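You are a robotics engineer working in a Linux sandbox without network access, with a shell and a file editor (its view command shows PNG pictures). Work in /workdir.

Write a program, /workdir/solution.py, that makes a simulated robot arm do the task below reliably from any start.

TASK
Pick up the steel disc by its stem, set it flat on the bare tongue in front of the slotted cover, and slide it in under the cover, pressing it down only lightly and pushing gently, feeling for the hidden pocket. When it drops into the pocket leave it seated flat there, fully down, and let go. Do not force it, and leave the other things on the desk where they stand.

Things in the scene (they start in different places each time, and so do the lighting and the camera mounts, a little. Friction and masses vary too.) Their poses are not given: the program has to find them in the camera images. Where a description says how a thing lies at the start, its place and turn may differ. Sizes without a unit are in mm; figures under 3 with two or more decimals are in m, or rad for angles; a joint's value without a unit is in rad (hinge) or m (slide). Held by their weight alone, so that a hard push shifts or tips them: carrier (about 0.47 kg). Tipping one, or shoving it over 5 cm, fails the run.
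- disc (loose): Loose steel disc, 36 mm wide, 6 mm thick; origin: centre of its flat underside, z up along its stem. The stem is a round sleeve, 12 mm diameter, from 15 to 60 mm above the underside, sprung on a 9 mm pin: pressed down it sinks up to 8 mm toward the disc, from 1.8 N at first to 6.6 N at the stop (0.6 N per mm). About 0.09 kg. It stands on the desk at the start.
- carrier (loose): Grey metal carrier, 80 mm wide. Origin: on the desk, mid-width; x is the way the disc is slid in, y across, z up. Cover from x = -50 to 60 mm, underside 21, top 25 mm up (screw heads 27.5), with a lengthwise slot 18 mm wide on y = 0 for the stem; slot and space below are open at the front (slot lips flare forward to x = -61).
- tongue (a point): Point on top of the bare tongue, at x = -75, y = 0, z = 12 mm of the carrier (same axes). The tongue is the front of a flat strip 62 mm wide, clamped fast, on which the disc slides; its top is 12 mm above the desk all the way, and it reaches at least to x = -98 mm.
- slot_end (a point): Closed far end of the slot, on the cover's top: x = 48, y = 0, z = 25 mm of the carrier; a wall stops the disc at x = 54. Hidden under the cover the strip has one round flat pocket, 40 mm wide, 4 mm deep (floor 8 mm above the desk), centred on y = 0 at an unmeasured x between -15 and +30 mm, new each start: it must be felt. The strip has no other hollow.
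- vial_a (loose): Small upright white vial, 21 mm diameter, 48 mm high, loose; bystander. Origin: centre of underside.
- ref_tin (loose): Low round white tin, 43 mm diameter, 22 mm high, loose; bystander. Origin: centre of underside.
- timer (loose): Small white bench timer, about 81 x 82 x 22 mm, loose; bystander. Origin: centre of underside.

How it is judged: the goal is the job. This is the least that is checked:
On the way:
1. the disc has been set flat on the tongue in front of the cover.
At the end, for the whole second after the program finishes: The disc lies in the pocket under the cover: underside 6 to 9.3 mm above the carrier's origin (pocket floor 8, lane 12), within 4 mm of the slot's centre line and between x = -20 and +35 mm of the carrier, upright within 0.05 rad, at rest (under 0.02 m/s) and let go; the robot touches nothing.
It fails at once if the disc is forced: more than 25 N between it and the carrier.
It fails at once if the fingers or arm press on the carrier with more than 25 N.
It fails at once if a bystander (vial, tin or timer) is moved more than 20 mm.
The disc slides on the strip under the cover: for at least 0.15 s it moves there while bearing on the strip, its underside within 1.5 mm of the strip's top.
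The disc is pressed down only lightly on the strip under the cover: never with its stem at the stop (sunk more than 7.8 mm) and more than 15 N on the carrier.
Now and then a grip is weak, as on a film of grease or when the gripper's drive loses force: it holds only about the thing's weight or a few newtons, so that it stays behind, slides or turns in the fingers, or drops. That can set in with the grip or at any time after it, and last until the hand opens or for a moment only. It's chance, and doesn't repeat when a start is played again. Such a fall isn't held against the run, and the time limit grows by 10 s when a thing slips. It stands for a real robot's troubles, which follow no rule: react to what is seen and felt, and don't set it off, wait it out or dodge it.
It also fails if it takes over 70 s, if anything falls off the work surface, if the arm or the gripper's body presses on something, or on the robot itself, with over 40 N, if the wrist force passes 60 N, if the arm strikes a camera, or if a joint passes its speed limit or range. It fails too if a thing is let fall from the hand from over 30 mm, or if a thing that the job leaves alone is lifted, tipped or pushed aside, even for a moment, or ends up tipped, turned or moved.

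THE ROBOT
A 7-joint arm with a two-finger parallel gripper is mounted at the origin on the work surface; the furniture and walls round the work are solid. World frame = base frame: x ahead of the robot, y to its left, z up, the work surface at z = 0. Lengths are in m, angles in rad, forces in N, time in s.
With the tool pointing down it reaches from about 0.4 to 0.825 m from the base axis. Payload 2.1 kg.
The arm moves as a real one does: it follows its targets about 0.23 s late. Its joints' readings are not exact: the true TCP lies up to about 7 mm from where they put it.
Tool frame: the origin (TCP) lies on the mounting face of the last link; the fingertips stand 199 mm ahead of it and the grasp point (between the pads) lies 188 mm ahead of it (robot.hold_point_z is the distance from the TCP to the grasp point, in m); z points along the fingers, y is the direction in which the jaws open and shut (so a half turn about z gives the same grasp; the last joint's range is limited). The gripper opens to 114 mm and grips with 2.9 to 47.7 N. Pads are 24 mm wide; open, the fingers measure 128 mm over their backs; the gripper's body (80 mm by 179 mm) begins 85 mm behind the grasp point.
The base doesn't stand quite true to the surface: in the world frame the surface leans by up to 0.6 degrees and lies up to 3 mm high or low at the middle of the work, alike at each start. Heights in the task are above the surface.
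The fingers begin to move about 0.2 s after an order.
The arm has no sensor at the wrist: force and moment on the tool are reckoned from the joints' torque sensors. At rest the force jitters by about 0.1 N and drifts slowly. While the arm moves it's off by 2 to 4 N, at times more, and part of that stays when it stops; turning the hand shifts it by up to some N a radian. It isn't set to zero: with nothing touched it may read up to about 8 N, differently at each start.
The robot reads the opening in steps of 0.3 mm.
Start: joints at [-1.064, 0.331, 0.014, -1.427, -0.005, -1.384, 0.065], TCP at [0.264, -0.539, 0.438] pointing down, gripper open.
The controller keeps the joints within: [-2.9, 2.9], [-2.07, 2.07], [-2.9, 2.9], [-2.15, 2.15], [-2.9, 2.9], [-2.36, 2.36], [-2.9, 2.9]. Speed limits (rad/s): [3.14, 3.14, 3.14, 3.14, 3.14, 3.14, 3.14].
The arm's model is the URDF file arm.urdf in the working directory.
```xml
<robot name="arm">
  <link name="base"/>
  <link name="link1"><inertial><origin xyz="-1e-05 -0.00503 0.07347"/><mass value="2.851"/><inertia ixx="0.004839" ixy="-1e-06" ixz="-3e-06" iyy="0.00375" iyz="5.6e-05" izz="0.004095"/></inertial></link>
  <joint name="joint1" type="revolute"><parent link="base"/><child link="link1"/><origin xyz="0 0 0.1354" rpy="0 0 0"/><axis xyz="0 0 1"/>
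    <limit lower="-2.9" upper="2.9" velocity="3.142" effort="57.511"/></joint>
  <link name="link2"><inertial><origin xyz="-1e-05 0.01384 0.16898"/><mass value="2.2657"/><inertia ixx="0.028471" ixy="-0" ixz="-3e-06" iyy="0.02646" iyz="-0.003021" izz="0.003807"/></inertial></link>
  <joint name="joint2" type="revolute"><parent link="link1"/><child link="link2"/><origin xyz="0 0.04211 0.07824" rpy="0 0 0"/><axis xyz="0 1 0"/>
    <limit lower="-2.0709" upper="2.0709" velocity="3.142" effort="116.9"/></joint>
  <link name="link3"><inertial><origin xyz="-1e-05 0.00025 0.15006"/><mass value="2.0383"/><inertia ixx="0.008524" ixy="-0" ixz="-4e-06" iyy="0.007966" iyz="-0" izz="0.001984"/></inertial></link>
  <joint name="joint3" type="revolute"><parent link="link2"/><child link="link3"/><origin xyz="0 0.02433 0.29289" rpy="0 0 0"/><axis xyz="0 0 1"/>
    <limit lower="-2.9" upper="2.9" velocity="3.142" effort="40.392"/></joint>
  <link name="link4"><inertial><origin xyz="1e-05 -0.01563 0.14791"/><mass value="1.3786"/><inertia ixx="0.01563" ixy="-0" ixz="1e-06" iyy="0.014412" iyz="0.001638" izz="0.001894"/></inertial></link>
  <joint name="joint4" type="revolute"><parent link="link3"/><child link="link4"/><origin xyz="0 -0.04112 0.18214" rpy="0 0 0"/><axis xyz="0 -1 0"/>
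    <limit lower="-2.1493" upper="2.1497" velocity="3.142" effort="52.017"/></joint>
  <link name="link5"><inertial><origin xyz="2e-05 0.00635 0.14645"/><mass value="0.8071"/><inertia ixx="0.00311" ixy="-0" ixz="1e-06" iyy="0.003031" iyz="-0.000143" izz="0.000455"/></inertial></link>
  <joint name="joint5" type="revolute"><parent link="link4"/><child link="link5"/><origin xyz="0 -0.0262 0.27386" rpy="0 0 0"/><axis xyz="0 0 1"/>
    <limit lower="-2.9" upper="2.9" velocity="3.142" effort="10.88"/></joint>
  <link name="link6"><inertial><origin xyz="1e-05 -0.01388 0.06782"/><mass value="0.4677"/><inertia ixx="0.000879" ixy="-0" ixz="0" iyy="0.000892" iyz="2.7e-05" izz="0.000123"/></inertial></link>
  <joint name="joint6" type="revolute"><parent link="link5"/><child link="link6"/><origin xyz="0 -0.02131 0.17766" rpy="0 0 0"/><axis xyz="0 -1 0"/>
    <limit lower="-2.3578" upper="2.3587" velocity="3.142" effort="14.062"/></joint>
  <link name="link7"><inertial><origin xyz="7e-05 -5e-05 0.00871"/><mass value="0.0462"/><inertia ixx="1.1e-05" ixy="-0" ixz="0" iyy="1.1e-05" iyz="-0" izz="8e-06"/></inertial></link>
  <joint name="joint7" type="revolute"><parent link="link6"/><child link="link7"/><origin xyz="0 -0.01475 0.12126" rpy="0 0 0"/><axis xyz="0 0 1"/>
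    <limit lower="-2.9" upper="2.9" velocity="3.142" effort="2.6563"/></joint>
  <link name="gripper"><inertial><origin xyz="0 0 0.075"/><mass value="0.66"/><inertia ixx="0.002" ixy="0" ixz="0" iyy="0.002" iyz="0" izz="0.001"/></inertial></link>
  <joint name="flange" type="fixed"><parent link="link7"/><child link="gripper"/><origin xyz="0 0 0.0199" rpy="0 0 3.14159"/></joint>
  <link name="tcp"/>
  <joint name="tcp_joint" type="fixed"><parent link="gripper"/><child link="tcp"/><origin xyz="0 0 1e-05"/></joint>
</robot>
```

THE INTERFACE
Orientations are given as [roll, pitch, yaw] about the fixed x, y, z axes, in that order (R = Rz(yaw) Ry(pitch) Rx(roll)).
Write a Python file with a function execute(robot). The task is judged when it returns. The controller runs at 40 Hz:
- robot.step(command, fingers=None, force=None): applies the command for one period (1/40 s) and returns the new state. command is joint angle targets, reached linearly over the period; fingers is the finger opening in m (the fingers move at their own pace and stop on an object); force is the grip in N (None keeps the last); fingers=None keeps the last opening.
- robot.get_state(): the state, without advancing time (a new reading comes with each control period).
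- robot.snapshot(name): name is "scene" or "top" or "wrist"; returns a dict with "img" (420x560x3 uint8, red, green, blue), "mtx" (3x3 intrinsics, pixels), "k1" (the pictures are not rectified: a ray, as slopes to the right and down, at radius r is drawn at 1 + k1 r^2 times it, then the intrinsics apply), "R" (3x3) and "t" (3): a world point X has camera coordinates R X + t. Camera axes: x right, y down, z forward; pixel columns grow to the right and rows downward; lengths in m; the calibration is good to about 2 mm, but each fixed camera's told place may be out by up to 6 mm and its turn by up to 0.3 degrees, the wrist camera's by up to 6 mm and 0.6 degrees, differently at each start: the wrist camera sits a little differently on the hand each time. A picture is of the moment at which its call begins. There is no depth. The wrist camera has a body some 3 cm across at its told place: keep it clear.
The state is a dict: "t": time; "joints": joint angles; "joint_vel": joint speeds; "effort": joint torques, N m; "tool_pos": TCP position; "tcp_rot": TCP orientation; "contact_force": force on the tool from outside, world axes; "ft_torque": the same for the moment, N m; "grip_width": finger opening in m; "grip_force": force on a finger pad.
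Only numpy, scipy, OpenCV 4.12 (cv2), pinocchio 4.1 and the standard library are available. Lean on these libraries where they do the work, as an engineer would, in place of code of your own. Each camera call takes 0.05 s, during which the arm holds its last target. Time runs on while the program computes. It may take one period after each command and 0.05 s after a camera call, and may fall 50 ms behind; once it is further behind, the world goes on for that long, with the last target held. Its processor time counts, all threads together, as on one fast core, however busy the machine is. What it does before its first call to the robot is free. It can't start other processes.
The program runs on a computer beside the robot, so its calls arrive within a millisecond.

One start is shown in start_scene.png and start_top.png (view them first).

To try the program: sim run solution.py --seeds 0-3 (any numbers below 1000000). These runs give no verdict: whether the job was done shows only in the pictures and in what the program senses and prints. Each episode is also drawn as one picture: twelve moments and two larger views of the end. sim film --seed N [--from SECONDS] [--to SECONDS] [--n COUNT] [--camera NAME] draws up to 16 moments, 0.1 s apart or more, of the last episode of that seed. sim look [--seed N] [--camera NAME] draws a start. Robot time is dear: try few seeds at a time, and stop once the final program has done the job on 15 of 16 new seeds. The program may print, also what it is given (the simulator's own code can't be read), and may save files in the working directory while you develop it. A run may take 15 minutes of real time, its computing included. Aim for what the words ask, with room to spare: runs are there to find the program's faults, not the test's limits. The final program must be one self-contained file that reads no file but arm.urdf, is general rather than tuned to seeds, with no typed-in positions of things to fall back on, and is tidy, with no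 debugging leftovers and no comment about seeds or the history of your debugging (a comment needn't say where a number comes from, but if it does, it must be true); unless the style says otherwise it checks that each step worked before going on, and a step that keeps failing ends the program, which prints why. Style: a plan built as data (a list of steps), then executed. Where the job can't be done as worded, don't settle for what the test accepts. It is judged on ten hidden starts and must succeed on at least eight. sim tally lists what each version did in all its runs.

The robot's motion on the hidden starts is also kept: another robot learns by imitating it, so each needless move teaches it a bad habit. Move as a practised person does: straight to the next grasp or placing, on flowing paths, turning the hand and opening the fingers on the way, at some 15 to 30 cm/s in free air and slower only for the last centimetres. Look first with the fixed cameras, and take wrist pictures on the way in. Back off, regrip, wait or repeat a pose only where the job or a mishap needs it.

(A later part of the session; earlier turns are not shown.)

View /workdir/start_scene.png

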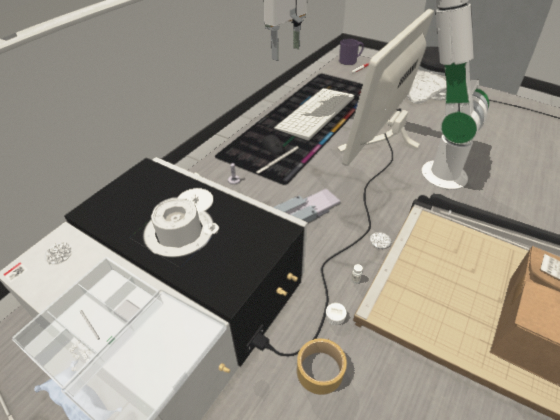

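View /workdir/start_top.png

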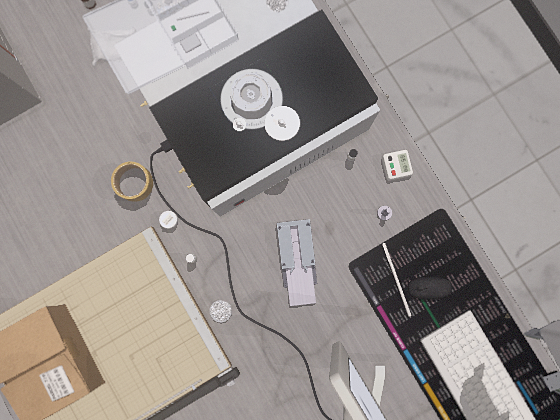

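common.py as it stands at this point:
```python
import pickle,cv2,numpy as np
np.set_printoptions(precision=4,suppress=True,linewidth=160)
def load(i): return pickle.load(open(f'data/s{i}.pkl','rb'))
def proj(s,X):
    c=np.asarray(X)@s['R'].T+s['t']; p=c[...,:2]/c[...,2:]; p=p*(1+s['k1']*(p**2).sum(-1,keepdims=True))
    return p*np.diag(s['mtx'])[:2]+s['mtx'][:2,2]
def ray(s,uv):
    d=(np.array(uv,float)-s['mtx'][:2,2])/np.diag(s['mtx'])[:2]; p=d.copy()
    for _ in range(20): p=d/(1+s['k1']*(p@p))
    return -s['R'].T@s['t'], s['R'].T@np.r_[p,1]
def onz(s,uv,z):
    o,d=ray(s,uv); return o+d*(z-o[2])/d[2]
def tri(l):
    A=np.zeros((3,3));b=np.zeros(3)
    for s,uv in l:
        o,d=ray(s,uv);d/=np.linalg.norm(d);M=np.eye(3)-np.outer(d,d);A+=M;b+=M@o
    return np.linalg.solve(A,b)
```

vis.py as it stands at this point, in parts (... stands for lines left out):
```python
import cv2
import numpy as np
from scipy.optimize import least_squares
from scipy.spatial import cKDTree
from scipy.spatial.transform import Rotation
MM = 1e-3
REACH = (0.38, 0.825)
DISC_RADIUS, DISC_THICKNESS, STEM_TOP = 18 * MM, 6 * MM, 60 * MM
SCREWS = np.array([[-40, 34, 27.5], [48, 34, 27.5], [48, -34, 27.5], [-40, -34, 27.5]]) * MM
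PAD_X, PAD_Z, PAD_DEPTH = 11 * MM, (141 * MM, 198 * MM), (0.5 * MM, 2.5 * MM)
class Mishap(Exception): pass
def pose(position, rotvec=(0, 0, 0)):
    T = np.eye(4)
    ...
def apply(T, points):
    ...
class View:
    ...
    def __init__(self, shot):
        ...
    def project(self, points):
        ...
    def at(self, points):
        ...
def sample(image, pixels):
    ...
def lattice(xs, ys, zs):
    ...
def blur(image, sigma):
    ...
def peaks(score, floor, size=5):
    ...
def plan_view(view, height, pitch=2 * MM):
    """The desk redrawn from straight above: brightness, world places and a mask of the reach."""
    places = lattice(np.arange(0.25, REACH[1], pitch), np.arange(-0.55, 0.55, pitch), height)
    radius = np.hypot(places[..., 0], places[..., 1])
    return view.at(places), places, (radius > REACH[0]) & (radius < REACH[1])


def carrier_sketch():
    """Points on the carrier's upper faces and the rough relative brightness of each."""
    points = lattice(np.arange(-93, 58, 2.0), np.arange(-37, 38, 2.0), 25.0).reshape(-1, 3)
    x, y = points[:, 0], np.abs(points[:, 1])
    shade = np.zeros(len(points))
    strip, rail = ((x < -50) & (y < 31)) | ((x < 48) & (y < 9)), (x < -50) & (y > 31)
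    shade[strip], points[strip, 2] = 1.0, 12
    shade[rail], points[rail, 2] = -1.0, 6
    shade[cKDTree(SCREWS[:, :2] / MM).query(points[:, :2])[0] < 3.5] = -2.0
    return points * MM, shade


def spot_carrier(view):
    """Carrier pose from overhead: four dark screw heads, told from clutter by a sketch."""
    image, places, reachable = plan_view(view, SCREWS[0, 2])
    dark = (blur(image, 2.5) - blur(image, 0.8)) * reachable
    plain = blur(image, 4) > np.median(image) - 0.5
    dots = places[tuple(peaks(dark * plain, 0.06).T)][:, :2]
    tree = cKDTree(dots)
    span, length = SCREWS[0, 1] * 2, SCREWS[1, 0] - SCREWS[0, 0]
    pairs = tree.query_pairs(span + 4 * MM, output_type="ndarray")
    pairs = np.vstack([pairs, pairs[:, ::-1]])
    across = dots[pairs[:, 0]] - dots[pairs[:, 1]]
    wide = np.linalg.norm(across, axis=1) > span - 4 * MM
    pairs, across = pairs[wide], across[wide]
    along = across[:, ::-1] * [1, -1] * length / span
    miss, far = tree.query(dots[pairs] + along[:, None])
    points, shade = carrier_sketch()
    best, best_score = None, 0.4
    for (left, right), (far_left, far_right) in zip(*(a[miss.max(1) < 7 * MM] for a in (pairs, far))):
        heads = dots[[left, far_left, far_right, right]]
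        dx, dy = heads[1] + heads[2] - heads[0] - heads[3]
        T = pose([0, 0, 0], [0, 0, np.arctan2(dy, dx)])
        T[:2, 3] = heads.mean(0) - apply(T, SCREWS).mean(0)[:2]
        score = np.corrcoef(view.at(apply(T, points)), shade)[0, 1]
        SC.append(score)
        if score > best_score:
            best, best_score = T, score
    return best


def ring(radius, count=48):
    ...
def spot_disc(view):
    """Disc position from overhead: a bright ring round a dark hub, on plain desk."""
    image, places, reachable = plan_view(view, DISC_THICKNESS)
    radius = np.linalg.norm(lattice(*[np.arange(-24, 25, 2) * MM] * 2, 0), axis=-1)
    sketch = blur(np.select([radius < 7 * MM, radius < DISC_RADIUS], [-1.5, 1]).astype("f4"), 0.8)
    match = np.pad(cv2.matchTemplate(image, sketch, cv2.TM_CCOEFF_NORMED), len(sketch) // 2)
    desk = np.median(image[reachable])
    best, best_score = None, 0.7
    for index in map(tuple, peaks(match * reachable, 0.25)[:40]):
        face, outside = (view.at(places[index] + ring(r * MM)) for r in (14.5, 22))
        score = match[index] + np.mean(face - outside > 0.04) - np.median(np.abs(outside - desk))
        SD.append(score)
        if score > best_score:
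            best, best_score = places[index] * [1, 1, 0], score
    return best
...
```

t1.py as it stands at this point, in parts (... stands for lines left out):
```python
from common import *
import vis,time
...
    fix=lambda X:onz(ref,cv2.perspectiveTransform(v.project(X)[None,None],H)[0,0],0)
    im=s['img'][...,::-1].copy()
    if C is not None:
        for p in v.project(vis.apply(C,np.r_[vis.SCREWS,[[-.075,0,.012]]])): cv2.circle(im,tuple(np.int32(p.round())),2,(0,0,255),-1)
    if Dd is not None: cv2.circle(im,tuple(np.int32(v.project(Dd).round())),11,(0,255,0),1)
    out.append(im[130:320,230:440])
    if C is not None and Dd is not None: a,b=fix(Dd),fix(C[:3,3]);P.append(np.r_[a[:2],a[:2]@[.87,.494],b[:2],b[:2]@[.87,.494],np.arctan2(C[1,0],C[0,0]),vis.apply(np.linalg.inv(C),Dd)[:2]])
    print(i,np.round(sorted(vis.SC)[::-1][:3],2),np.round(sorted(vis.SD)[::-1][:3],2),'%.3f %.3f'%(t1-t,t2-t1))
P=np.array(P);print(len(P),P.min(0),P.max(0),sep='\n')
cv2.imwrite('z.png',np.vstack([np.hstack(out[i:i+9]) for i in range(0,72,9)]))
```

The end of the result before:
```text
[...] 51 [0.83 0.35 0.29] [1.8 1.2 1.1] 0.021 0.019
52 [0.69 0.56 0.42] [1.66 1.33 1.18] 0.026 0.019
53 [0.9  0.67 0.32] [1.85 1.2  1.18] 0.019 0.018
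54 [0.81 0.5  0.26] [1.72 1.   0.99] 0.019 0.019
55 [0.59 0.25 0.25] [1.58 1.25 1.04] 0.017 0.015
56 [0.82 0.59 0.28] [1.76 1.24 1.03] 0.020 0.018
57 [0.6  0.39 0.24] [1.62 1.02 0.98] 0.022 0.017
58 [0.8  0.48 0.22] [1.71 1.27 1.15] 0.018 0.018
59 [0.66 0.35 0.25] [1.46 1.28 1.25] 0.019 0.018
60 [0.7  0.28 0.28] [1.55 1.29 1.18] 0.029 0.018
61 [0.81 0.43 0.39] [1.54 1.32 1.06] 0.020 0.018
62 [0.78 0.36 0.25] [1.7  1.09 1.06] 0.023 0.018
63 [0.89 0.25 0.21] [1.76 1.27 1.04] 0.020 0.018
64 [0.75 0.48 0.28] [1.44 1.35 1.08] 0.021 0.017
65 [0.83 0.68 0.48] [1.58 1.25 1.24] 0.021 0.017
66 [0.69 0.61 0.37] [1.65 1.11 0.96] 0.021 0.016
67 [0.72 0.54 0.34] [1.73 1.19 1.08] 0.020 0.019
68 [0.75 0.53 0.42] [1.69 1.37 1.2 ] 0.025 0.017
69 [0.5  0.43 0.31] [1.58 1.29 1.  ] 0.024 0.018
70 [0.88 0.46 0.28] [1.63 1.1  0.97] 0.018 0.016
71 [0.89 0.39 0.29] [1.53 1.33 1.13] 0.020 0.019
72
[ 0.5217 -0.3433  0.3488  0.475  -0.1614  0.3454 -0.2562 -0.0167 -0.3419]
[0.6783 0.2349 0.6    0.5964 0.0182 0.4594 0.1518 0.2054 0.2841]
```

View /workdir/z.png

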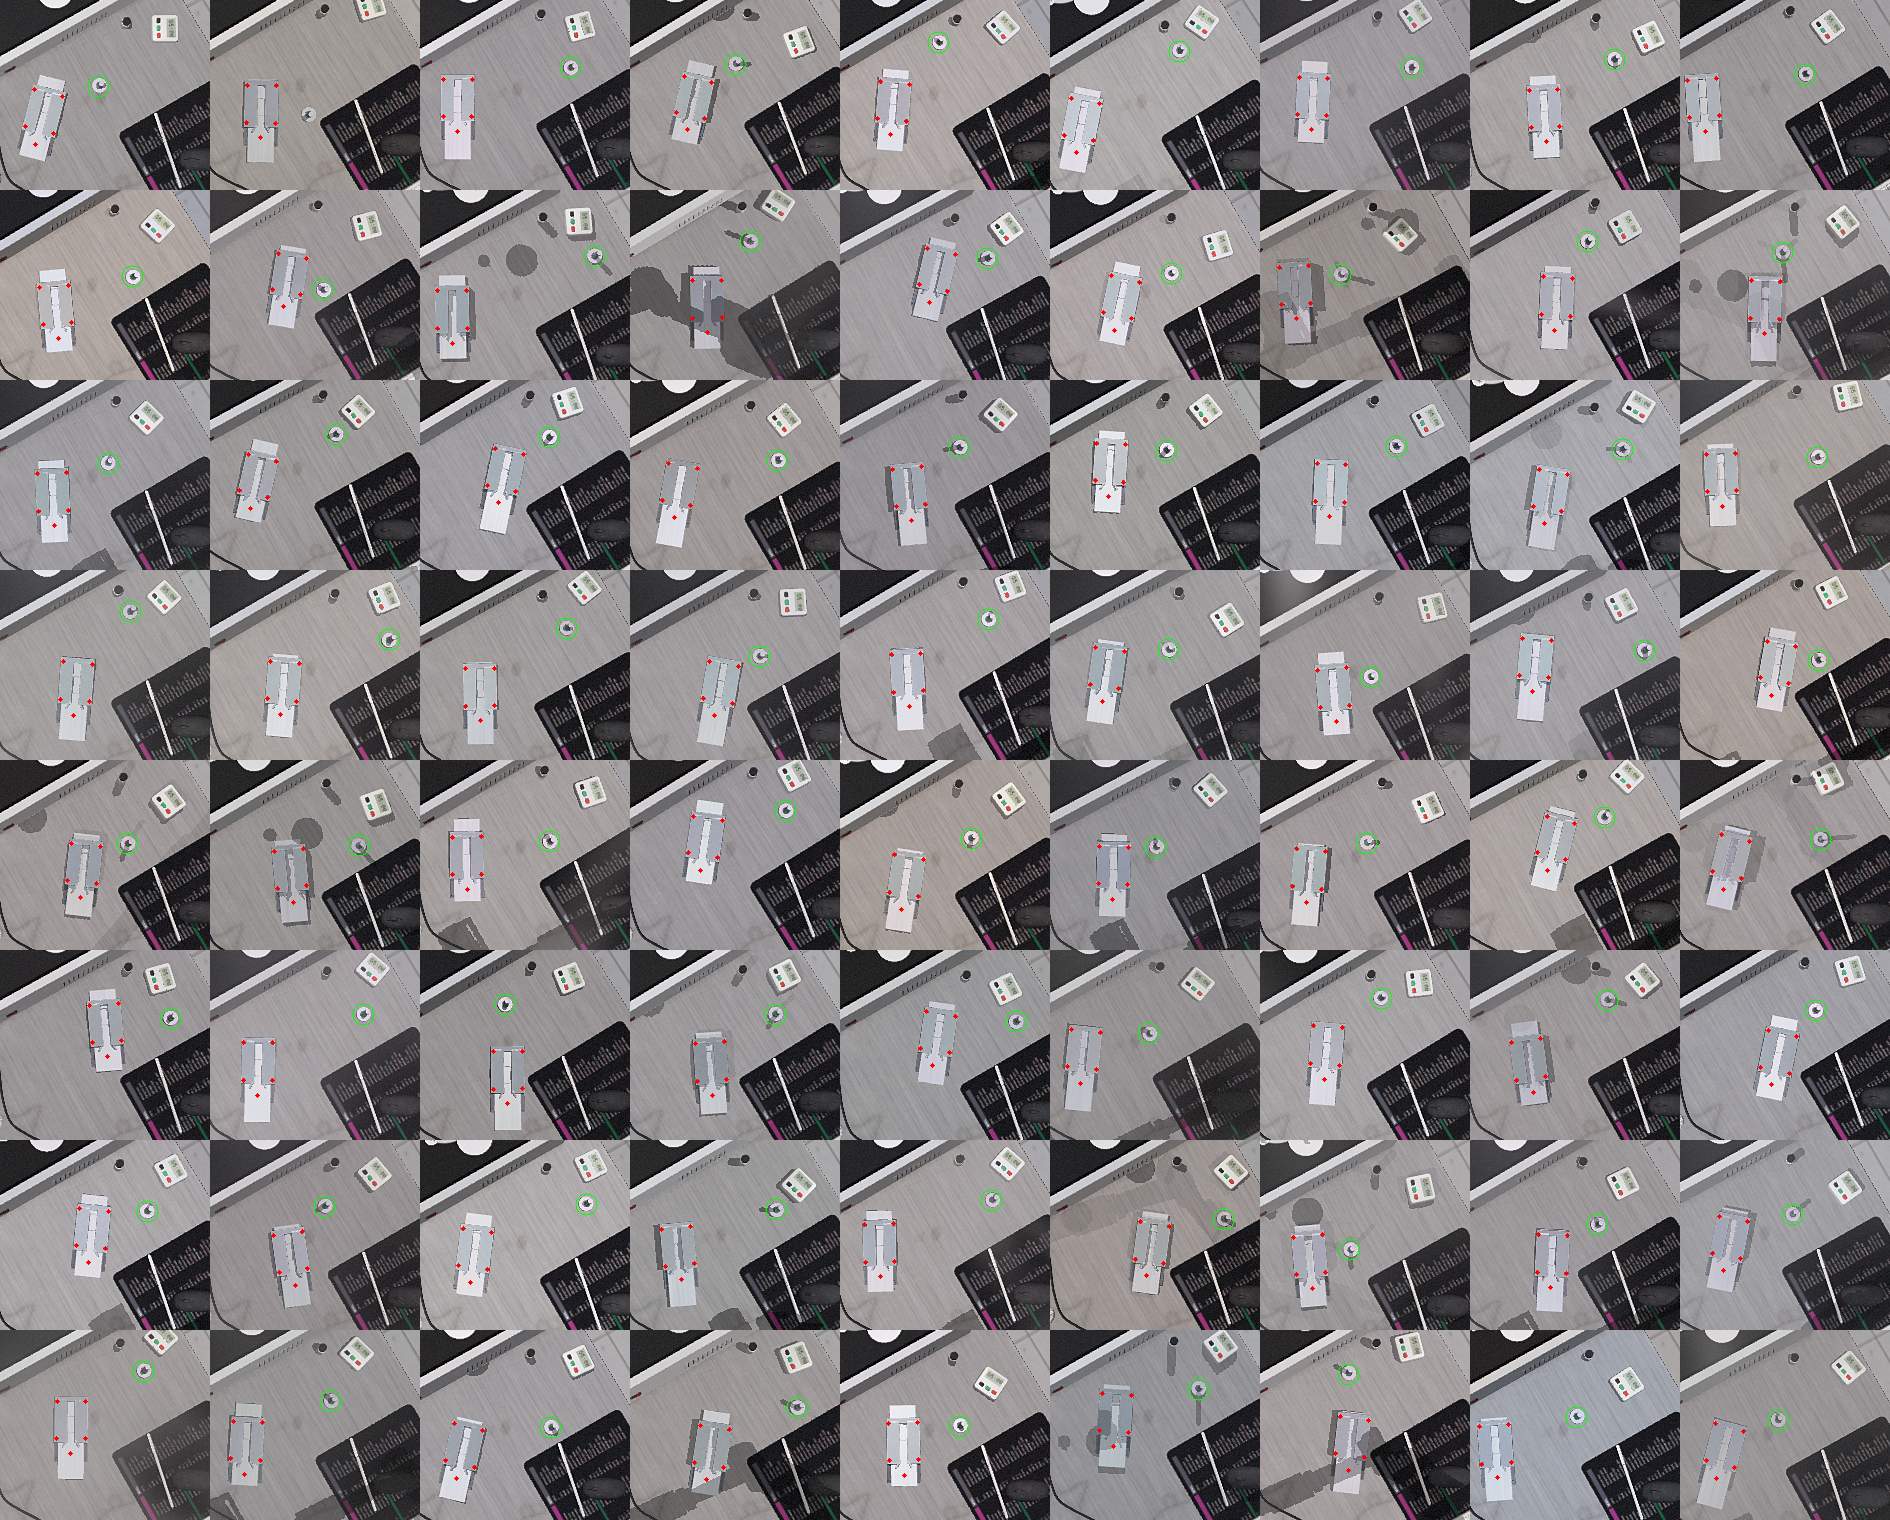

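```bash
cd /workdir; python3 - <<'E'
s=open('vis.py').read()
a=s.index('def carrier_sketch');b=s.index('def spot_carrier')
s=s[:a]+'''def carrier_outline():
    """Points along the carrier's edges, each with its neighbours across and along the edge."""
    probes = []
    for start, end in CARRIER_EDGES:
        length = np.linalg.norm(end - start)
        along = (end - start) / length
        across = np.cross(along, [0, 0, 1])
        points = np.linspace(start, end, int(length / (2 * MM)))
        offsets = np.array([across, -across, along, -along]) * 2 * MM
        probes += [points + offsets[:, None], (points + offsets[:, None]) * [1, -1, 1]]
    return probes


'''+s[b:]
s=s.replace('PAD_X,','''CARRIER_EDGES = np.array([
    [[-48, 40, 25], [58, 40, 25]], [[-42, 9, 25], [46, 9, 25]], [[48, 0, 25], [48, 8, 25]],
    [[60, 0, 25], [60, 38, 25]], [[-50, 24, 25], [-50, 38, 25]], [[-92, 31, 12], [-54, 31, 12]],
    [[-92, 40, 6], [-54, 40, 6]], [[-59, 19, 25], [-51, 12, 25]]]) * MM
PAD_X,''',1)
s=s.replace("points, shade = carrier_sketch()","outline = carrier_outline()")
s=s.replace("        score = np.corrcoef(view.at(apply(T, points)), shade)[0, 1]\n        SC.append(score)","""        sides = [view.at(apply(T, probes)) for probes in outline]
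        edges = np.mean([np.mean(np.minimum(abs(a - b), 0.15) - np.minimum(abs(c - d), 0.15) / 2) for a, b, c, d in sides]) / 0.15
        spots = view.at(apply(T, SCREWS[:, None] + ring(5 * MM, 12))) - view.at(apply(T, SCREWS))[:, None]
        round_ = np.mean(np.clip(np.sort(spots)[:, :6] / 0.15, -1, 1))
        score = edges + round_
        SC.append((score, edges, round_))""")
s=s.replace("""        face, outside = (view.at(places[index] + ring(r * MM)) for r in (14.5, 22))
        score = match[index] + np.mean(face - outside > 0.04) - np.median(np.abs(outside - desk))
        SD.append(score)""","""        hub, face, outside, far = (view.at(places[index] + ring(r * MM)) for r in (4, 14.5, 21, 26))
        rim = np.mean(face - outside > 0.04)
        hubd = np.median(face) - np.percentile(hub, 25)
        plain = np.median(np.abs(outside - np.median(far)))
        score = match[index] + rim + min(hubd, 0.4) - 2 * plain - np.median(abs(face-np.median(face)))*2
        SD.append((score,match[index],rim,hubd,plain, np.median(face)-desk, np.median(far)-desk))""")
open('vis.py','w').write(s)
t=open('t1.py').read()
t=t.replace("np.round(sorted(vis.SC)[::-1][:3],2),np.round(sorted(vis.SD)[::-1][:3],2)","*np.round(sorted(vis.SC)[::-1][:2],2),*np.round(sorted(vis.SD)[::-1][:2],2)")
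open('t1.py','w').write(t)
E
python3 t1.py
```

```text
0 [1.56 0.56 1.  ] [1.31 0.31 1.  ] [ 1.81  0.63  0.88  0.82  0.02  0.29 -0.01] [1.5  0.68 0.67 1.54 0.09 0.35 0.01] 0.026 0.026
1 [1.58 0.58 1.  ] [1.31 0.31 1.  ] [1.49 0.5  0.71 0.94 0.02 0.19 0.01] [1.23 0.64 0.67 1.5  0.21 0.35 0.03] 0.021 0.023
2 [1.76 0.76 1.  ] [1.36 0.36 1.  ] [2.11 0.79 1.   1.15 0.03 0.3  0.01] [1.31 0.65 0.69 1.43 0.19 0.37 0.01] 0.022 0.022
3 [1.47 0.47 1.  ] [1.35 0.35 1.  ] [1.83 0.55 0.98 0.73 0.03 0.23 0.01] [1.45 0.69 0.62 1.5  0.1  0.37 0.02] 0.026 0.024
4 [1.5 0.5 1. ] [1.31 0.31 1.  ] [ 2.    0.73  0.96  1.35  0.01  0.28 -0.  ] [1.12 0.49 0.6  0.37 0.14 0.27 0.03] 0.020 0.023
5 [1.45 0.45 1.  ] [1.3 0.3 1. ] [2.01 0.73 0.98 1.11 0.02 0.22 0.01] [1.23 0.64 0.62 1.43 0.2  0.28 0.03] 0.029 0.024
6 [1.57 0.57 1.  ] [1.34 0.34 1.  ] [2.03 0.77 0.94 1.02 0.02 0.31 0.01] [1.23 0.61 0.67 1.09 0.21 0.29 0.04] 0.026 0.026
7 [1.55 0.55 1.  ] [1.31 0.31 1.  ] [1.96 0.7  0.96 1.2  0.03 0.29 0.01] [1.18 0.61 0.67 1.48 0.21 0.33 0.04] 0.022 0.025
8 [1.49 0.49 1.  ] [1.27 0.27 1.  ] [2.06 0.74 1.   1.31 0.02 0.27 0.  ] [1.16 0.46 0.58 0.47 0.11 0.35 0.03] 0.024 0.024
9 [1.58 0.58 1.  ] [1.32 0.32 1.  ] [2.15 0.82 1.   1.19 0.02 0.31 0.  ] [1.32 0.5  0.58 0.43 0.06 0.29 0.02] 0.026 0.026
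10 [1.57 0.57 1.  ] [1.28 0.28 1.  ] [1.95 0.72 0.92 1.01 0.02 0.33 0.01] [1.25 0.64 0.62 1.39 0.19 0.35 0.03] 0.026 0.026
11 [1.59 0.59 1.  ] [1.36 0.36 1.  ] [ 1.93  0.68  0.98  0.94  0.05  0.27 -0.01] [1.58 0.71 0.69 1.52 0.09 0.37 0.01] 0.040 0.023
12 [1.68 0.68 1.  ] [1.36 0.36 1.  ] [1.9  0.57 1.   0.8  0.02 0.27 0.  ] [1.23 0.52 0.67 0.61 0.15 0.33 0.03] 0.049 0.025
13 [1.49 0.51 0.98] [1.28 0.3  0.98] [1.89 0.61 0.94 1.16 0.02 0.24 0.  ] [ 1.28  0.43  0.96  0.12  0.11  0.35 -0.02] 0.030 0.027
14 [1.42 0.42 1.  ] [1.27 0.27 1.  ] [2.1  0.76 1.   1.31 0.02 0.31 0.01] [ 1.23  0.36  0.98  0.04  0.07  0.3  -0.02] 0.023 0.026
15 [1.49 0.49 1.  ] [1.29 0.29 1.  ] [ 1.79  0.58  1.    0.67  0.05  0.25 -0.01] [ 1.07  0.44  0.67  0.53  0.18  0.34 -0.28] 0.042 0.024
16 [1.57 0.57 1.  ] [1.31 0.31 1.  ] [1.99 0.68 0.96 1.39 0.02 0.27 0.02] [1.2  0.6  0.62 1.34 0.19 0.24 0.03] 0.026 0.024
17 [1.61 0.61 1.  ] [1.29 0.29 1.  ] [1.83 0.62 1.   0.68 0.07 0.18 0.03] [1.25 0.61 0.65 1.09 0.17 0.34 0.01] 0.047 0.026
18 [1.48 0.64 0.84] [1.15 0.31 0.84] [1.91 0.69 0.9  0.81 0.02 0.32 0.01] [1.23 0.48 0.56 0.49 0.08 0.35 0.02] 0.024 0.023
19 [1.53 0.56 0.97] [1.27 0.3  0.97] [2.04 0.71 1.   1.24 0.02 0.31 0.01] [1.25 0.49 0.6  0.49 0.1  0.37 0.02] 0.023 0.026
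20 [1.48 0.48 1.  ] [1.23 0.23 1.  ] [2.06 0.75 1.   1.34 0.03 0.38 0.01] [1.21 0.62 0.69 1.46 0.22 0.36 0.03] 0.026 0.025
21 [1.46 0.46 1.  ] [1.22 0.22 1.  ] [2.12 0.81 1.   1.06 0.03 0.35 0.01] [1.26 0.48 0.6  0.49 0.09 0.36 0.01] 0.023 0.025
22 [1.56 0.56 1.  ] [1.3 0.3 1. ] [1.95 0.66 0.98 1.19 0.03 0.34 0.01] [1.25 0.51 0.6  0.52 0.08 0.39 0.01] 0.025 0.026
23 [1.37 0.62 0.75] [1.08 0.33 0.75] [2.02 0.71 0.98 1.54 0.02 0.39 0.02] [1.01 0.57 0.73 1.44 0.32 0.36 0.01] 0.027 0.024
24 [1.48 0.48 1.  ] [1.28 0.28 1.  ] [2.05 0.72 1.   1.37 0.02 0.28 0.02] [1.12 0.46 0.58 0.41 0.14 0.27 0.03] 0.022 0.026
25 [1.45 0.45 1.  ] [1.23 0.23 1.  ] [1.91 0.64 0.98 1.06 0.03 0.2  0.02] [ 1.18  0.46  0.69  0.61  0.17  0.29 -0.  ] 0.024 0.023
26 [1.63 0.63 1.  ] [1.3 0.3 1. ] [1.97 0.76 0.94 1.   0.04 0.32 0.01] [1.32 0.63 0.65 1.15 0.15 0.32 0.03] 0.025 0.022
27 [1.51 0.51 1.  ] [1.29 0.29 1.  ] [2.01 0.73 0.94 0.76 0.02 0.22 0.01] [1.43 0.64 0.69 1.07 0.13 0.35 0.02] 0.036 0.023
28 [1.54 0.54 1.  ] [1.28 0.28 1.  ] [ 1.96  0.69  0.96  0.91  0.03  0.26 -0.  ] [1.2  0.61 0.52 1.19 0.14 0.3  0.03] 0.024 0.025
29 [1.58 0.58 1.  ] [1.32 0.32 1.  ] [2.   0.72 0.96 1.15 0.02 0.22 0.  ] [1.15 0.64 0.52 1.37 0.18 0.33 0.02] 0.018 0.023
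30 [1.55 0.55 1.  ] [1.26 0.26 1.  ] [1.94 0.7  0.9  0.89 0.02 0.25 0.02] [1.29 0.65 0.58 1.14 0.15 0.32 0.01] 0.026 0.024
31 [1.52 0.52 1.  ] [1.29 0.29 1.  ] [2.12 0.79 1.   0.96 0.02 0.34 0.01] [1.17 0.62 0.54 1.42 0.17 0.32 0.03] 0.016 0.021
32 [1.49 0.57 0.92] [1.23 0.31 0.92] [1.98 0.7  1.   0.96 0.03 0.29 0.01] [1.21 0.62 0.6  1.22 0.19 0.37 0.03] 0.027 0.024
33 [1.63 0.63 1.  ] [1.31 0.31 1.  ] [2.07 0.76 1.   1.11 0.02 0.35 0.01] [1.42 0.62 0.65 0.8  0.09 0.31 0.03] 0.026 0.022
34 [1.6 0.6 1. ] [1.3 0.3 1. ] [ 1.8   0.66  0.94  0.95  0.07  0.25 -0.  ] [1.28 0.61 0.67 1.08 0.18 0.32 0.03] 0.031 0.025
35 [1.42 0.44 0.98] [1.24 0.26 0.98] [1.85 0.67 0.88 1.16 0.02 0.27 0.01] [1.19 0.48 0.58 0.44 0.11 0.34 0.02] 0.020 0.025
36 [1.5 0.5 1. ] [1.29 0.29 1.  ] [1.91 0.67 0.98 1.02 0.04 0.26 0.01] [1.2  0.64 0.62 1.57 0.21 0.36 0.03] 0.033 0.024
37 [1.57 0.57 1.  ] [1.29 0.29 1.  ] [ 1.91  0.59  1.    0.8   0.02  0.2  -0.  ] [1.53 0.68 0.69 1.53 0.1  0.38 0.01] 0.032 0.024
38 [1.57 0.6  0.98] [1.33 0.35 0.98] [1.85 0.63 0.9  1.37 0.02 0.3  0.02] [1.14 0.46 0.6  0.44 0.14 0.33 0.02] 0.027 0.024
39 [1.52 0.52 1.  ] [1.37 0.37 1.  ] [2.15 0.84 1.   1.09 0.03 0.35 0.01] [1.3  0.67 0.67 1.49 0.19 0.37 0.02] 0.031 0.026
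40 [1.56 0.56 1.  ] [1.3 0.3 1. ] [1.99 0.72 0.98 0.96 0.04 0.33 0.02] [1.23 0.62 0.73 1.52 0.24 0.37 0.01] 0.029 0.025
41 [1.57 0.57 1.  ] [1.35 0.35 1.  ] [1.76 0.66 0.88 0.89 0.02 0.22 0.01] [1.21 0.48 0.56 0.52 0.09 0.37 0.02] 0.022 0.022
42 [1.6 0.6 1. ] [1.3 0.3 1. ] [ 1.89  0.61  0.98  0.64  0.02  0.27 -0.01] [1.48 0.65 0.69 1.4  0.1  0.37 0.03] 0.025 0.023
43 [1.46 0.46 1.  ] [1.28 0.28 1.  ] [2.   0.74 0.96 1.12 0.03 0.25 0.01] [1.25 0.5  0.6  0.42 0.11 0.3  0.03] 0.024 0.024
44 [1.46 0.46 1.  ] [1.28 0.28 1.  ] [ 1.93  0.67  1.    0.7   0.05  0.22 -0.05] [1.13 0.52 0.65 0.71 0.19 0.36 0.01] 0.033 0.020
45 [1.6 0.6 1. ] [1.35 0.35 1.  ] [2.05 0.74 0.98 1.17 0.03 0.33 0.01] [ 1.3   0.42  0.98  0.23  0.15  0.44 -0.03] 0.025 0.025
46 [1.58 0.6  0.98] [1.24 0.26 0.98] [2.11 0.79 1.   0.93 0.02 0.29 0.01] [1.2  0.61 0.58 1.03 0.16 0.31 0.02] 0.032 0.023
47 [1.64 0.67 0.97] [1.23 0.26 0.97] [ 2.02  0.71  1.    1.47  0.03  0.39 -0.01] [1.21 0.6  0.71 1.51 0.23 0.38 0.03] 0.030 0.024
48 [1.48 0.48 1.  ] [1.24 0.24 1.  ] [ 2.02  0.72  0.98  0.94  0.03  0.28 -0.01] [1.24 0.62 0.58 1.46 0.15 0.36 0.01] 0.026 0.023
49 [1.5 0.5 1. ] [1.25 0.25 1.  ] [2.13 0.78 1.   1.03 0.02 0.27 0.01] [1.32 0.63 0.71 1.48 0.19 0.36 0.02] 0.025 0.024
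50 [1.53 0.53 1.  ] [1.27 0.27 1.  ] [1.89 0.62 0.94 0.9  0.02 0.27 0.  ] [1.25 0.52 0.69 0.61 0.15 0.35 0.03] 0.032 0.022
51 [1.49 0.49 1.  ] [1.26 0.26 1.  ] [2.14 0.81 1.   1.14 0.02 0.26 0.01] [1.28 0.66 0.56 1.42 0.15 0.32 0.02] 0.027 0.024
52 [1.53 0.53 1.  ] [1.39 0.39 1.  ] [1.94 0.69 1.   0.75 0.06 0.21 0.01] [1.42 0.66 0.6  1.26 0.11 0.36 0.01] 0.036 0.023
53 [1.46 0.46 1.  ] [1.3 0.3 1. ] [2.23 0.87 1.   1.12 0.01 0.38 0.01] [1.23 0.66 0.65 1.49 0.21 0.35 0.02] 0.021 0.023
54 [1.47 0.47 1.  ] [1.33 0.33 1.  ] [2.09 0.78 0.98 1.   0.02 0.28 0.01] [1.18 0.62 0.52 1.4  0.16 0.29 0.03] 0.022 0.022
55 [1.45 0.47 0.98] [1.26 0.28 0.98] [ 1.94  0.68  0.94  1.    0.02  0.29 -0.  ] [1.28 0.49 0.6  0.4  0.08 0.37 0.02] 0.023 0.022
56 [1.45 0.47 0.98] [1.32 0.34 0.98] [2.13 0.78 1.   1.25 0.01 0.29 0.02] [1.23 0.61 0.58 1.37 0.16 0.27 0.02] 0.023 0.024
57 [1.55 0.55 1.  ] [1.28 0.28 1.  ] [1.96 0.66 1.   0.94 0.03 0.28 0.01] [1.12 0.47 0.65 0.71 0.15 0.35 0.03] 0.026 0.024
58 [1.59 0.64 0.96] [1.27 0.31 0.96] [2.06 0.76 0.96 0.76 0.02 0.24 0.01] [1.34 0.66 0.67 1.32 0.17 0.34 0.03] 0.019 0.024
59 [1.54 0.54 1.  ] [1.33 0.33 1.  ] [ 1.77  0.59  0.96  1.01  0.07  0.21 -0.06] [ 1.36  0.65  0.71  1.72  0.18  0.38 -0.02] 0.019 0.022
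60 [1.56 0.56 1.  ] [1.28 0.28 1.  ] [ 1.81  0.59  1.    0.72  0.04  0.25 -0.01] [1.39 0.64 0.65 1.18 0.12 0.35 0.01] 0.044 0.024
61 [1.49 0.6  0.89] [1.19 0.3  0.89] [ 1.82  0.66  0.9   1.04  0.03  0.28 -0.  ] [ 1.39  0.45  1.    0.16  0.11  0.39 -0.02] 0.025 0.024
62 [1.45 0.45 1.  ] [1.26 0.26 1.  ] [2.03 0.72 1.   0.51 0.03 0.2  0.01] [1.34 0.64 0.56 1.15 0.1  0.34 0.02] 0.030 0.022
63 [1.63 0.63 1.  ] [1.33 0.33 1.  ] [2.12 0.77 1.   0.91 0.01 0.3  0.01] [1.25 0.46 0.6  0.46 0.09 0.35 0.03] 0.022 0.022
64 [1.57 0.59 0.98] [1.33 0.35 0.98] [1.77 0.59 0.88 0.85 0.02 0.23 0.01] [1.29 0.52 0.71 0.66 0.14 0.38 0.02] 0.026 0.022
65 [1.49 0.55 0.94] [1.24 0.3  0.94] [ 1.92  0.66  0.96  1.1   0.02  0.31 -0.01] [1.33 0.64 0.71 1.46 0.19 0.38 0.02] 0.028 0.024
66 [1.55 0.55 1.  ] [1.32 0.32 1.  ] [1.96 0.68 1.   0.94 0.04 0.28 0.01] [1.2  0.54 0.75 0.68 0.22 0.35 0.03] 0.027 0.026
67 [1.66 0.66 1.  ] [1.37 0.37 1.  ] [2.01 0.77 0.98 1.41 0.01 0.35 0.01] [1.06 0.36 0.56 0.4  0.09 0.37 0.01] 0.025 0.026
68 [1.48 0.48 1.  ] [1.31 0.31 1.  ] [2.   0.72 1.   0.89 0.05 0.25 0.01] [1.36 0.66 0.69 1.5  0.18 0.37 0.02] 0.038 0.023
69 [1.5 0.5 1. ] [1.26 0.26 1.  ] [1.93 0.62 1.   0.84 0.02 0.25 0.  ] [1.2  0.48 0.56 0.56 0.08 0.34 0.03] 0.041 0.026
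70 [1.52 0.54 0.98] [1.23 0.24 0.98] [ 1.96  0.73  0.92  1.07  0.02  0.26 -0.  ] [1.24 0.46 0.58 0.44 0.08 0.33 0.02] 0.024 0.025
71 [1.47 0.47 1.  ] [1.24 0.24 1.  ] [ 1.9   0.65  0.92  0.62  0.02  0.22 -0.  ] [1.34 0.59 0.65 1.08 0.13 0.36 0.02] 0.025 0.024
72
[ 0.4746 -0.3433  0.3349  0.475  -0.1614  0.3454 -0.2562 -0.0194 -0.3419]
[ 0.6783 -0.1293  0.5067  0.5964  0.0182  0.4594  0.1518  0.2054  0.0238]
```

```bash
cd /workdir; cat > vis2.py <<'E'
from vis import *
def trace_edge(image, pixels, outward, reach):
    """Along each normal, the place and size of the sharpest fall in value within `reach` px."""
    offsets = np.arange(-reach - 1, reach + 1.01, 0.25)
    profile = sample(image, pixels[:, None] + outward[:, None] * offsets[:, None])
    fall = profile[:, :-8] - profile[:, 8:]
    best = fall.argmax(1)
    inside = (best > 0) & (best < fall.shape[1] - 1)
    return pixels + outward * offsets[best + 4, None], fall.max(1) * inside


def normals(outline):
    """Outward unit normals of a closed convex outline."""
    along = np.roll(outline, -1, 0) - np.roll(outline, 1, 0)
    normal = along[:, ::-1] * [1, -1] / np.linalg.norm(along, axis=1, keepdims=True)
    return normal * np.sign(np.sum(normal * (outline - outline.mean(0))))


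def best_shift(image, pixels, outward, reach, cap):
    """The pixel shift that lays an outline best on a fall in value."""
    steps = np.arange(-reach, reach + 0.1, 1.5)
    shifts = lattice(steps, steps, 0)[..., :2].reshape(-1, 1, 2)
    inner, outer = (sample(image, pixels + shifts + side * outward) for side in (-1.5, 1.5))
    return shifts[np.clip(inner - outer, -cap, cap).mean(1).argmax(), 0]


def fit_outline(image, draw, outward, spread, search, contrast):
    """Fit the parameters of draw(), each within about its spread, to edges in the image.

    Returns them, and the share of the outline that lies on an edge.
    """
    params = np.zeros(len(spread))
    pixels = draw(params)
    pixels = pixels + best_shift(image, pixels, outward, search, 3 * contrast)
    for reach in (5, 3, 2):
        edge, fall = trace_edge(image, pixels, outward, reach)
        weight = np.clip(fall / contrast - 0.5, 0, 1)

        def misfit(p):
            return np.r_[weight * np.sum((draw(p * spread) - edge) * outward, 1), 0.7 * p]

        params = least_squares(misfit, params, loss="soft_l1", f_scale=0.4, max_nfev=8, ftol=1e-3).x
        pixels = draw(params * spread)
    on_edge = (weight > 0.5) & (np.abs(np.sum((pixels - edge) * outward, 1)) < 1)
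    return params * spread, on_edge.mean()


def calibrate_wrist(view, hand, opening, extra=False):
    """The correction of the wrist camera's told pose that puts the green pads where they are seen."""
    red, green, blue = cv2.split(blur(view.rgb, 0.8))
    greenness = np.clip((green - np.maximum(red, blue)) / (green + 30), 0, 0.1)
    points, outward = [], []
    for side in (-1, 1):
        box = lattice([-PAD_X, PAD_X], side * (opening / 2 + np.array(PAD_DEPTH)), PAD_Z)
        box = apply(hand, box.reshape(-1, 3))
        hull = box[cv2.convexHull(view.project(box).astype("f4"), returnPoints=False).ravel()]
        for start, end in zip(hull, np.roll(hull, -1, 0)):
            ends = view.project([start, end]); L=np.linalg.norm(ends[1]-ends[0])
            count = int(L / 3)
            if count<5: continue
            points.append(np.linspace(start, end, count + 4)[2:-2])
            n=(ends[1]-ends[0])[::-1]*[1,-1]/L
            outward.append(np.tile(n,(count,1)))
    points, outward = np.vstack(points), np.vstack(outward)
    to_world = np.linalg.inv(view.extrinsic)

    def draw(p):
        return view.project(apply(to_world @ pose(p[:3], p[3:]) @ view.extrinsic, points))

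    p, share = fit_outline(greenness, draw, outward, np.r_[[3 * MM] * 3, [0.005] * 3], 18, 0.02)
    if extra: return p,share,draw(p),outward,greenness
    return pose(p[:3], p[3:]), share
E
cat > t2.py <<'E'
from common import *
import vis2,time
from vis2 import *
cv2.setNumThreads(1)
out=[]
log,pics=pickle.load(open('data/ex1.pkl','rb'))
L=[(load(i)['state'],load(i)['wrist']) for i in range(12)]+pics
for i,(st,s) in enumerate(L):
    H=pose(st['tool_pos']);H[:3,:3]=Rotation.from_euler('xyz',st['tcp_rot']).as_matrix()
    v=View(s);t=time.process_time();p,sh,px,n,g=calibrate_wrist(v,H,st['grip_width'],True);t=time.process_time()-t
    e,f=trace_edge(g,px,n,3);r=((e-px)*n).sum(1);cut=np.r_[0,np.nonzero(np.abs(np.diff(n,axis=0)).sum(1)>1e-6)[0]+1,len(n)]
    tipc=apply(np.linalg.inv(v.extrinsic@H)@np.linalg.inv(pose(p[:3],p[3:]))@v.extrinsic@H,[0,0,.23])
    print(i,np.round(p[:3]*1e3,1),np.round(np.degrees(p[3:]),2),np.round(tipc*1e3,1),'%.2f %.3f'%(sh,t),np.round([np.median(r[a:b]) for a,b in zip(cut,cut[1:])],1))
    im=cv2.resize(np.uint8(np.dstack([g*2500]*3)),None,fx=1.5,fy=1.5)
    for q in px: cv2.circle(im,tuple(np.int32((q*1.5+.25).round())),1,(0,0,255),-1)
    out.append(im[320:590,200:800])
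cv2.imwrite('z.png',np.vstack([np.hstack(out[i:i+3]) for i in range(0,18,3)]))
E
python3 t2.py
```

View /workdir/z.png

```text
0 [ 2.4  3.2 -2.2] [-0.08 -0.23 -0.24] [  2.8  -1.6 232.9] 0.81 0.018 [ 2.6  0.   0.   0.3  0.1  0.   0.5 -0.1]
1 [-7.7  2.6 -1.3] [ 0.08  1.2  -0.47] [  1.6   2.9 232.2] 0.45 0.017 [ 2.3  0.   0.3  0.5  0.  -0.8 -3.  -3. ]
2 [-0.2  0.1 -4. ] [-0.13  0.04 -0.44] [ -0.5  -0.2 234.1] 0.75 0.017 [ 2.2  0.2  1.   0.3  0.2  0.   0.2 -0.2]
3 [ 0.1  4.1 -0.3] [0.06 0.3  0.21] [  3.7  -1.2 231.2] 0.78 0.015 [3.  0.1 0.3 0.8 0.1 0.  0.5 0. ]
4 [ 0.2 -4.4 -0.5] [ 0.09  0.43 -0.01] [ -4.7  -1.9 229.5] 0.85 0.015 [ 2.   0.1  0.2  0.3  0.2 -0.5  0.5 -0.2]
5 [-1.3 -2.5  2. ] [-0.04  0.38 -0.48] [ -2.   -0.3 227.6] 0.77 0.015 [2.6 0.2 0.2 0.5 0.  0.  0.7 0. ]
6 [ 1.2  0.9 -6. ] [-0.1   0.17 -0.21] [ -0.1  -1.9 236.2] 0.73 0.017 [ 3.   0.5  0.2  0.5  0.1 -0.5  0.8 -0.3]
7 [ 1.   3.2 -3.7] [ 0.66  0.36 -0.95] [ -0.5  -2.6 233.6] 0.67 0.019 [ 0.3  0.4  2.   0.8  0.   0.   0.5 -0.1]
8 [-3.9  0.3 -2.7] [-0.08  0.74 -0.5 ] [ -0.2   0.9 233.1] 0.76 0.017 [ 2.1  0.2  0.8  0.7  0.  -0.2  0.5 -0.5]
9 [-4.1  1.8 -1.7] [-0.07  0.79  0.11] [  1.6   1.1 232.4] 0.81 0.016 [ 1.4  0.2  0.5  0.3  0.  -0.7  0.  -0.5]
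10 [-4.9  2.2  2.4] [-0.08  0.35 -0.21] [  2.9   3.5 228.3] 0.73 0.014 [ 3.   0.4  0.   1.5  0.2 -0.5  0.5 -0.5]
11 [-0.   3.9  1.3] [-0.1   0.64 -0.05] [  4.4  -2.4 229.9] 0.81 0.014 [ 2.2  0.3  0.5  0.5  0.  -0.3  0.5 -0.3]
12 [ 1.8  3.7 -2.2] [-0.05 -0.18 -0.54] [  3.1  -1.2 233. ] 0.78 0.013 [1.  0.3 0.2 0.  0.3 1.  1.3 0.2]
13 [ 1.6  4.  -2.2] [ 0.04 -0.12 -0.65] [  3.   -1.3 232.9] 0.81 0.013 [0.8 0.  0.3 0.2 0.1 0.3 1.  0.2]
14 [ 1.5  3.1 -1.8] [-0.32 -0.13 -0.99] [  3.5  -1.2 232.7] 0.84 0.013 [0.2 0.3 0.3 1.  0.2 0.  1.3 0. ]
15 [6.  4.1 0.8] [ 0.08 -1.21  0.8 ] [  4.2  -1.2 229.8] 0.60 0.013 [ 0.1 -3.  -3.   0.2  0.   0.3  1.   0.2]
16 [5.8 4.1 0.4] [ 0.11 -1.16  0.79] [  3.9  -1.2 230.2] 0.64 0.015 [-0.2 -3.  -3.   0.2  0.1  0.   0.7  0.3]
17 [5.7 4.1 0.7] [ 0.08 -1.07  1.03] [  4.2  -1.4 230. ] 0.64 0.013 [ 0.1 -2.8 -3.   0.   0.   0.3  1.   0. ]
```

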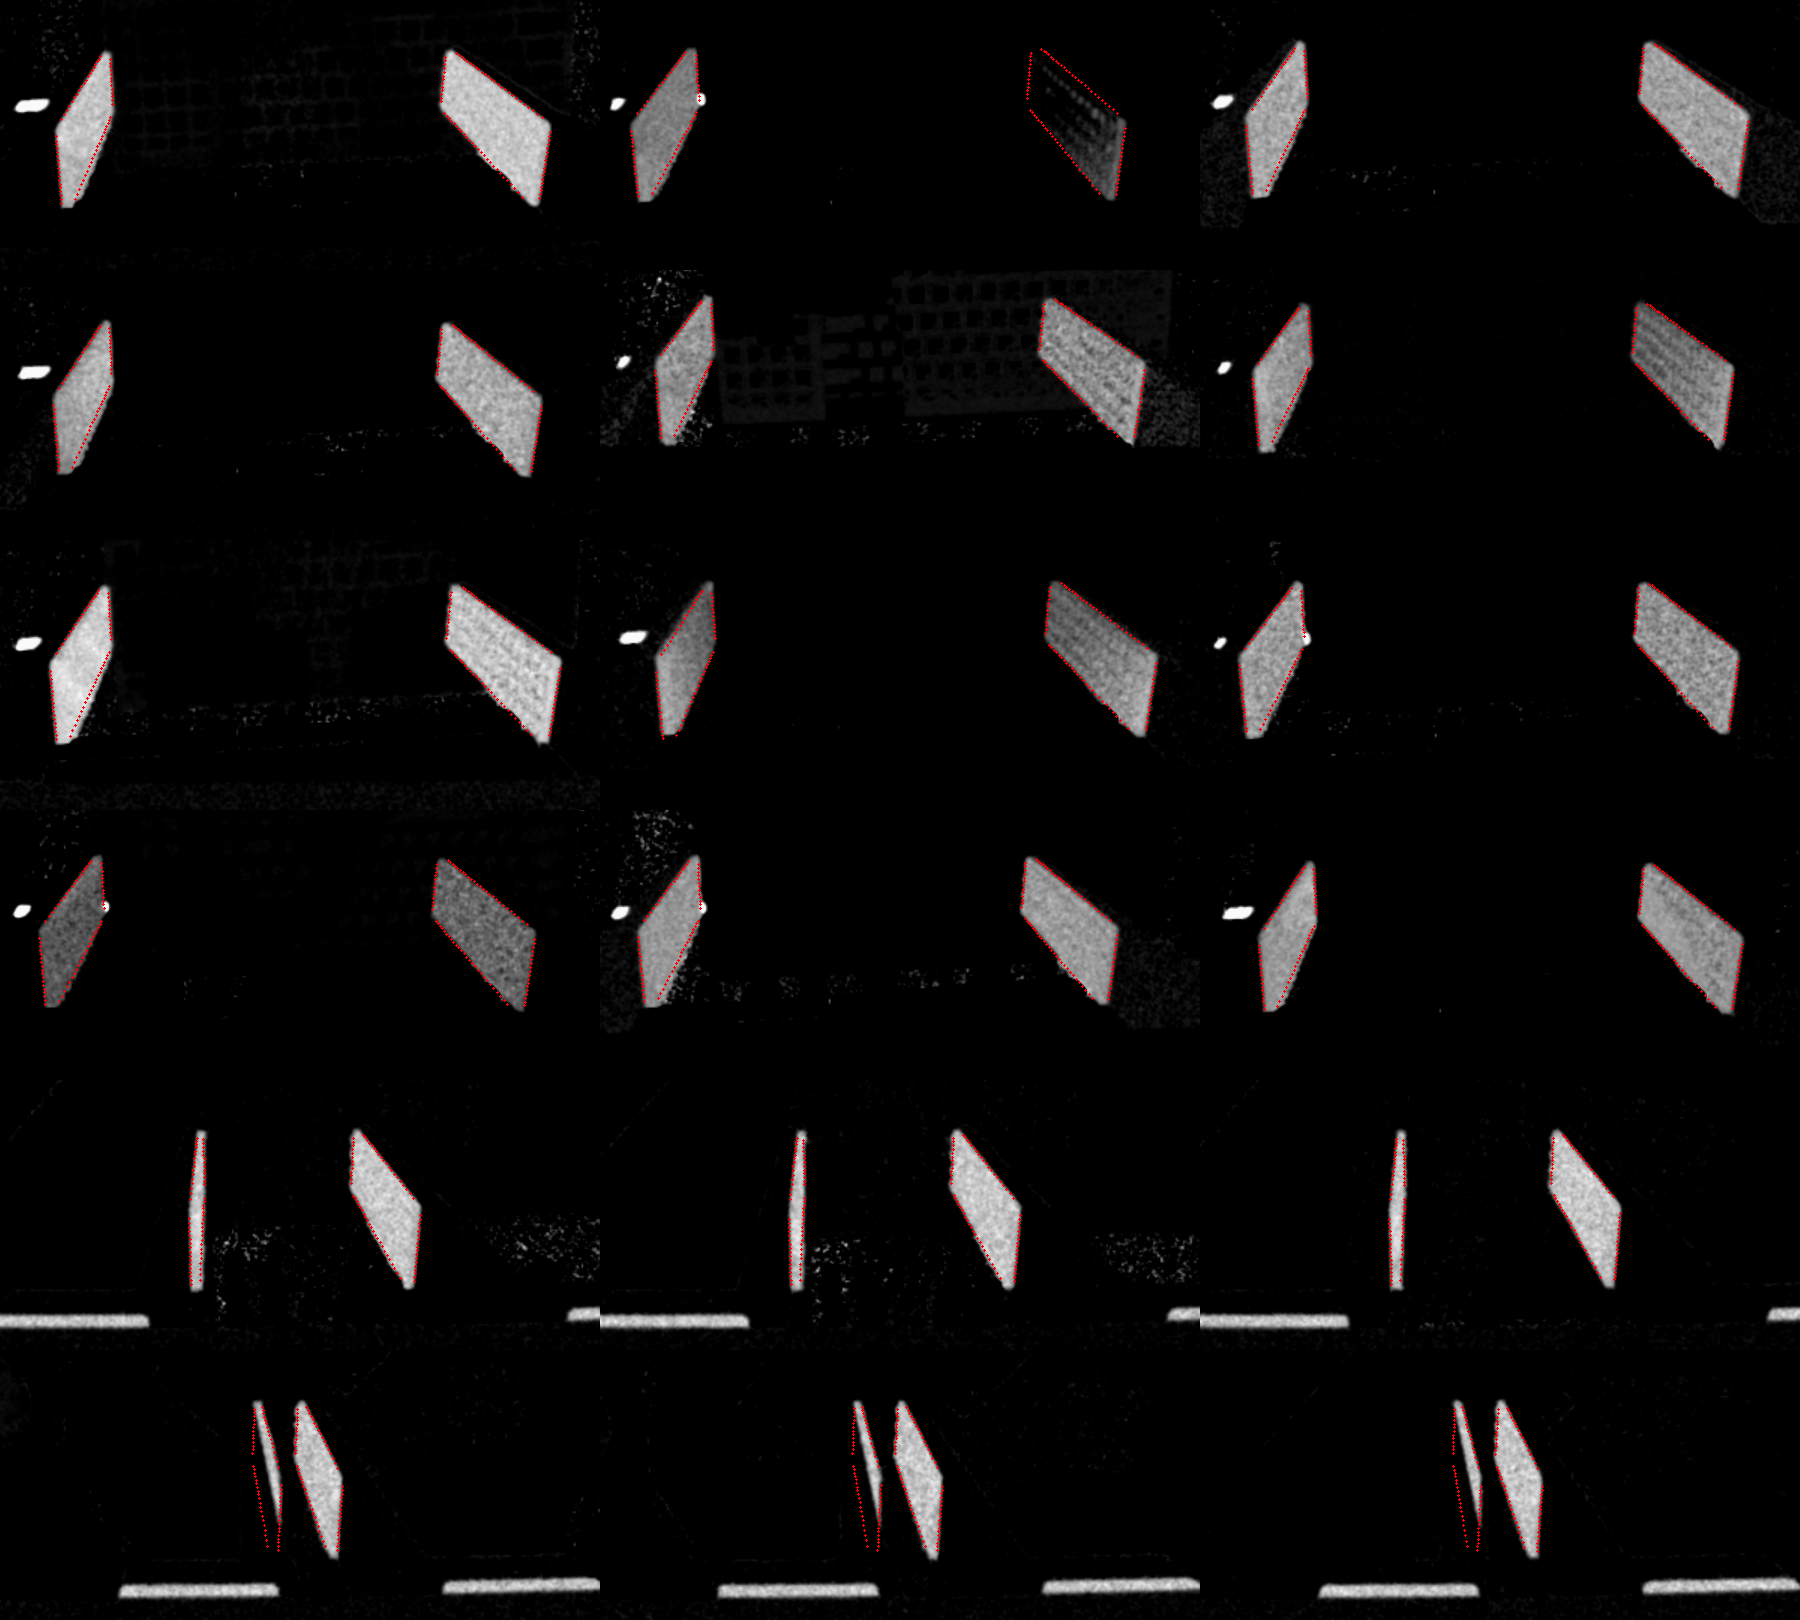

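```bash
cd /workdir; python3 - <<'E'
s=open('vis2.py').read()
s=s.replace("np.clip((green - np.maximum(red, blue)) / (green + 30), 0, 0.1)","np.clip(np.minimum(green - 0.6 * red - 0.4 * blue, green - blue) / (green + GK), 0, 0.15)").replace("18, 0.02)","18, 0.02)")+"\nGK=100\n"
open('vis2.py','w').write(s)
E
cat > t3.py <<'E'
from common import *
import vis2
from vis2 import *
from scipy.optimize import minimize
log,pics=pickle.load(open('data/ex1.pkl','rb'))
L=[(load(i)['state'],load(i)['wrist']) for i in range(12)]+pics[:3]
def run(x):
    vis2.PAD_X=x[0]*MM;vis2.PAD_Z=(x[1]*MM,x[2]*MM);vis2.PAD_DEPTH=(x[3]*MM,x[4]*MM);R=[];P=[];Tp=[]
    for st,s in L:
        H=pose(st['tool_pos']);H[:3,:3]=Rotation.from_euler('xyz',st['tcp_rot']).as_matrix()
        v=View(s);p,sh,px,n,g=calibrate_wrist(v,H,st['grip_width'],True)
        e,f=trace_edge(g,px,n,3);r=((e-px)*n).sum(1);R.append(np.minimum(abs(r),1.5).mean());P.append(np.r_[p[:3]*1e3,np.degrees(p[3:])])
    return np.mean(R),np.array(P)
x=np.array([11,141,198,0,2.5]);best=run(x)[0]
for step in (.5,.25):
  for _ in range(3):
    for k in (0,1,3,4):
      for sg in (1,-1):
        y=x.copy();y[k]+=sg*step*(2 if k==1 else 1);c=run(y)[0]
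        if c<best: best,x=c,y
  print(x,best)
P=run(x)[1];print(P.round(2),P[:12].mean(0),P[:12].std(0))
E
python3 t3.py
```

```text
[ 10.5 141.  198.    0.    2.5] 0.5054176270969388
[ 10.75 141.5  198.     0.     2.5 ] 0.49962548706822546
[[ 2.34  3.   -2.73 -0.19 -0.25 -0.42]
 [-6.31  2.13 -2.02 -0.07  0.76 -0.35]
 [-0.39  0.72 -4.54 -0.03  0.06 -0.72]
 [-0.35  4.95 -0.41  0.01  0.34 -0.57]
 [ 0.26 -4.31 -1.    0.08  0.38 -0.19]
 [-1.13 -2.07  1.62  0.03  0.26 -0.77]
 [ 0.58  1.62 -6.48 -0.08  0.26 -0.8 ]
 [ 1.03  1.67 -3.98  0.24  0.38 -0.68]
 [-3.62 -0.02 -3.19 -0.16  0.63 -0.47]
 [-4.31  1.42 -2.57 -0.2   0.83 -0.03]
 [-5.18  1.96  1.99 -0.15  0.48 -0.19]
 [-0.21  4.33  0.91 -0.08  0.63 -0.44]
 [ 2.27  3.47 -2.97 -0.01 -0.36 -0.48]
 [ 2.2   3.93 -2.97  0.15 -0.34 -0.53]
 [ 1.99  2.58 -2.7  -0.31 -0.28 -0.63]] [-1.4402  1.2846 -1.8673 -0.0505  0.3974 -0.468 ] [2.6128 2.4434 2.4749 0.1212 0.2901 0.2386]
```

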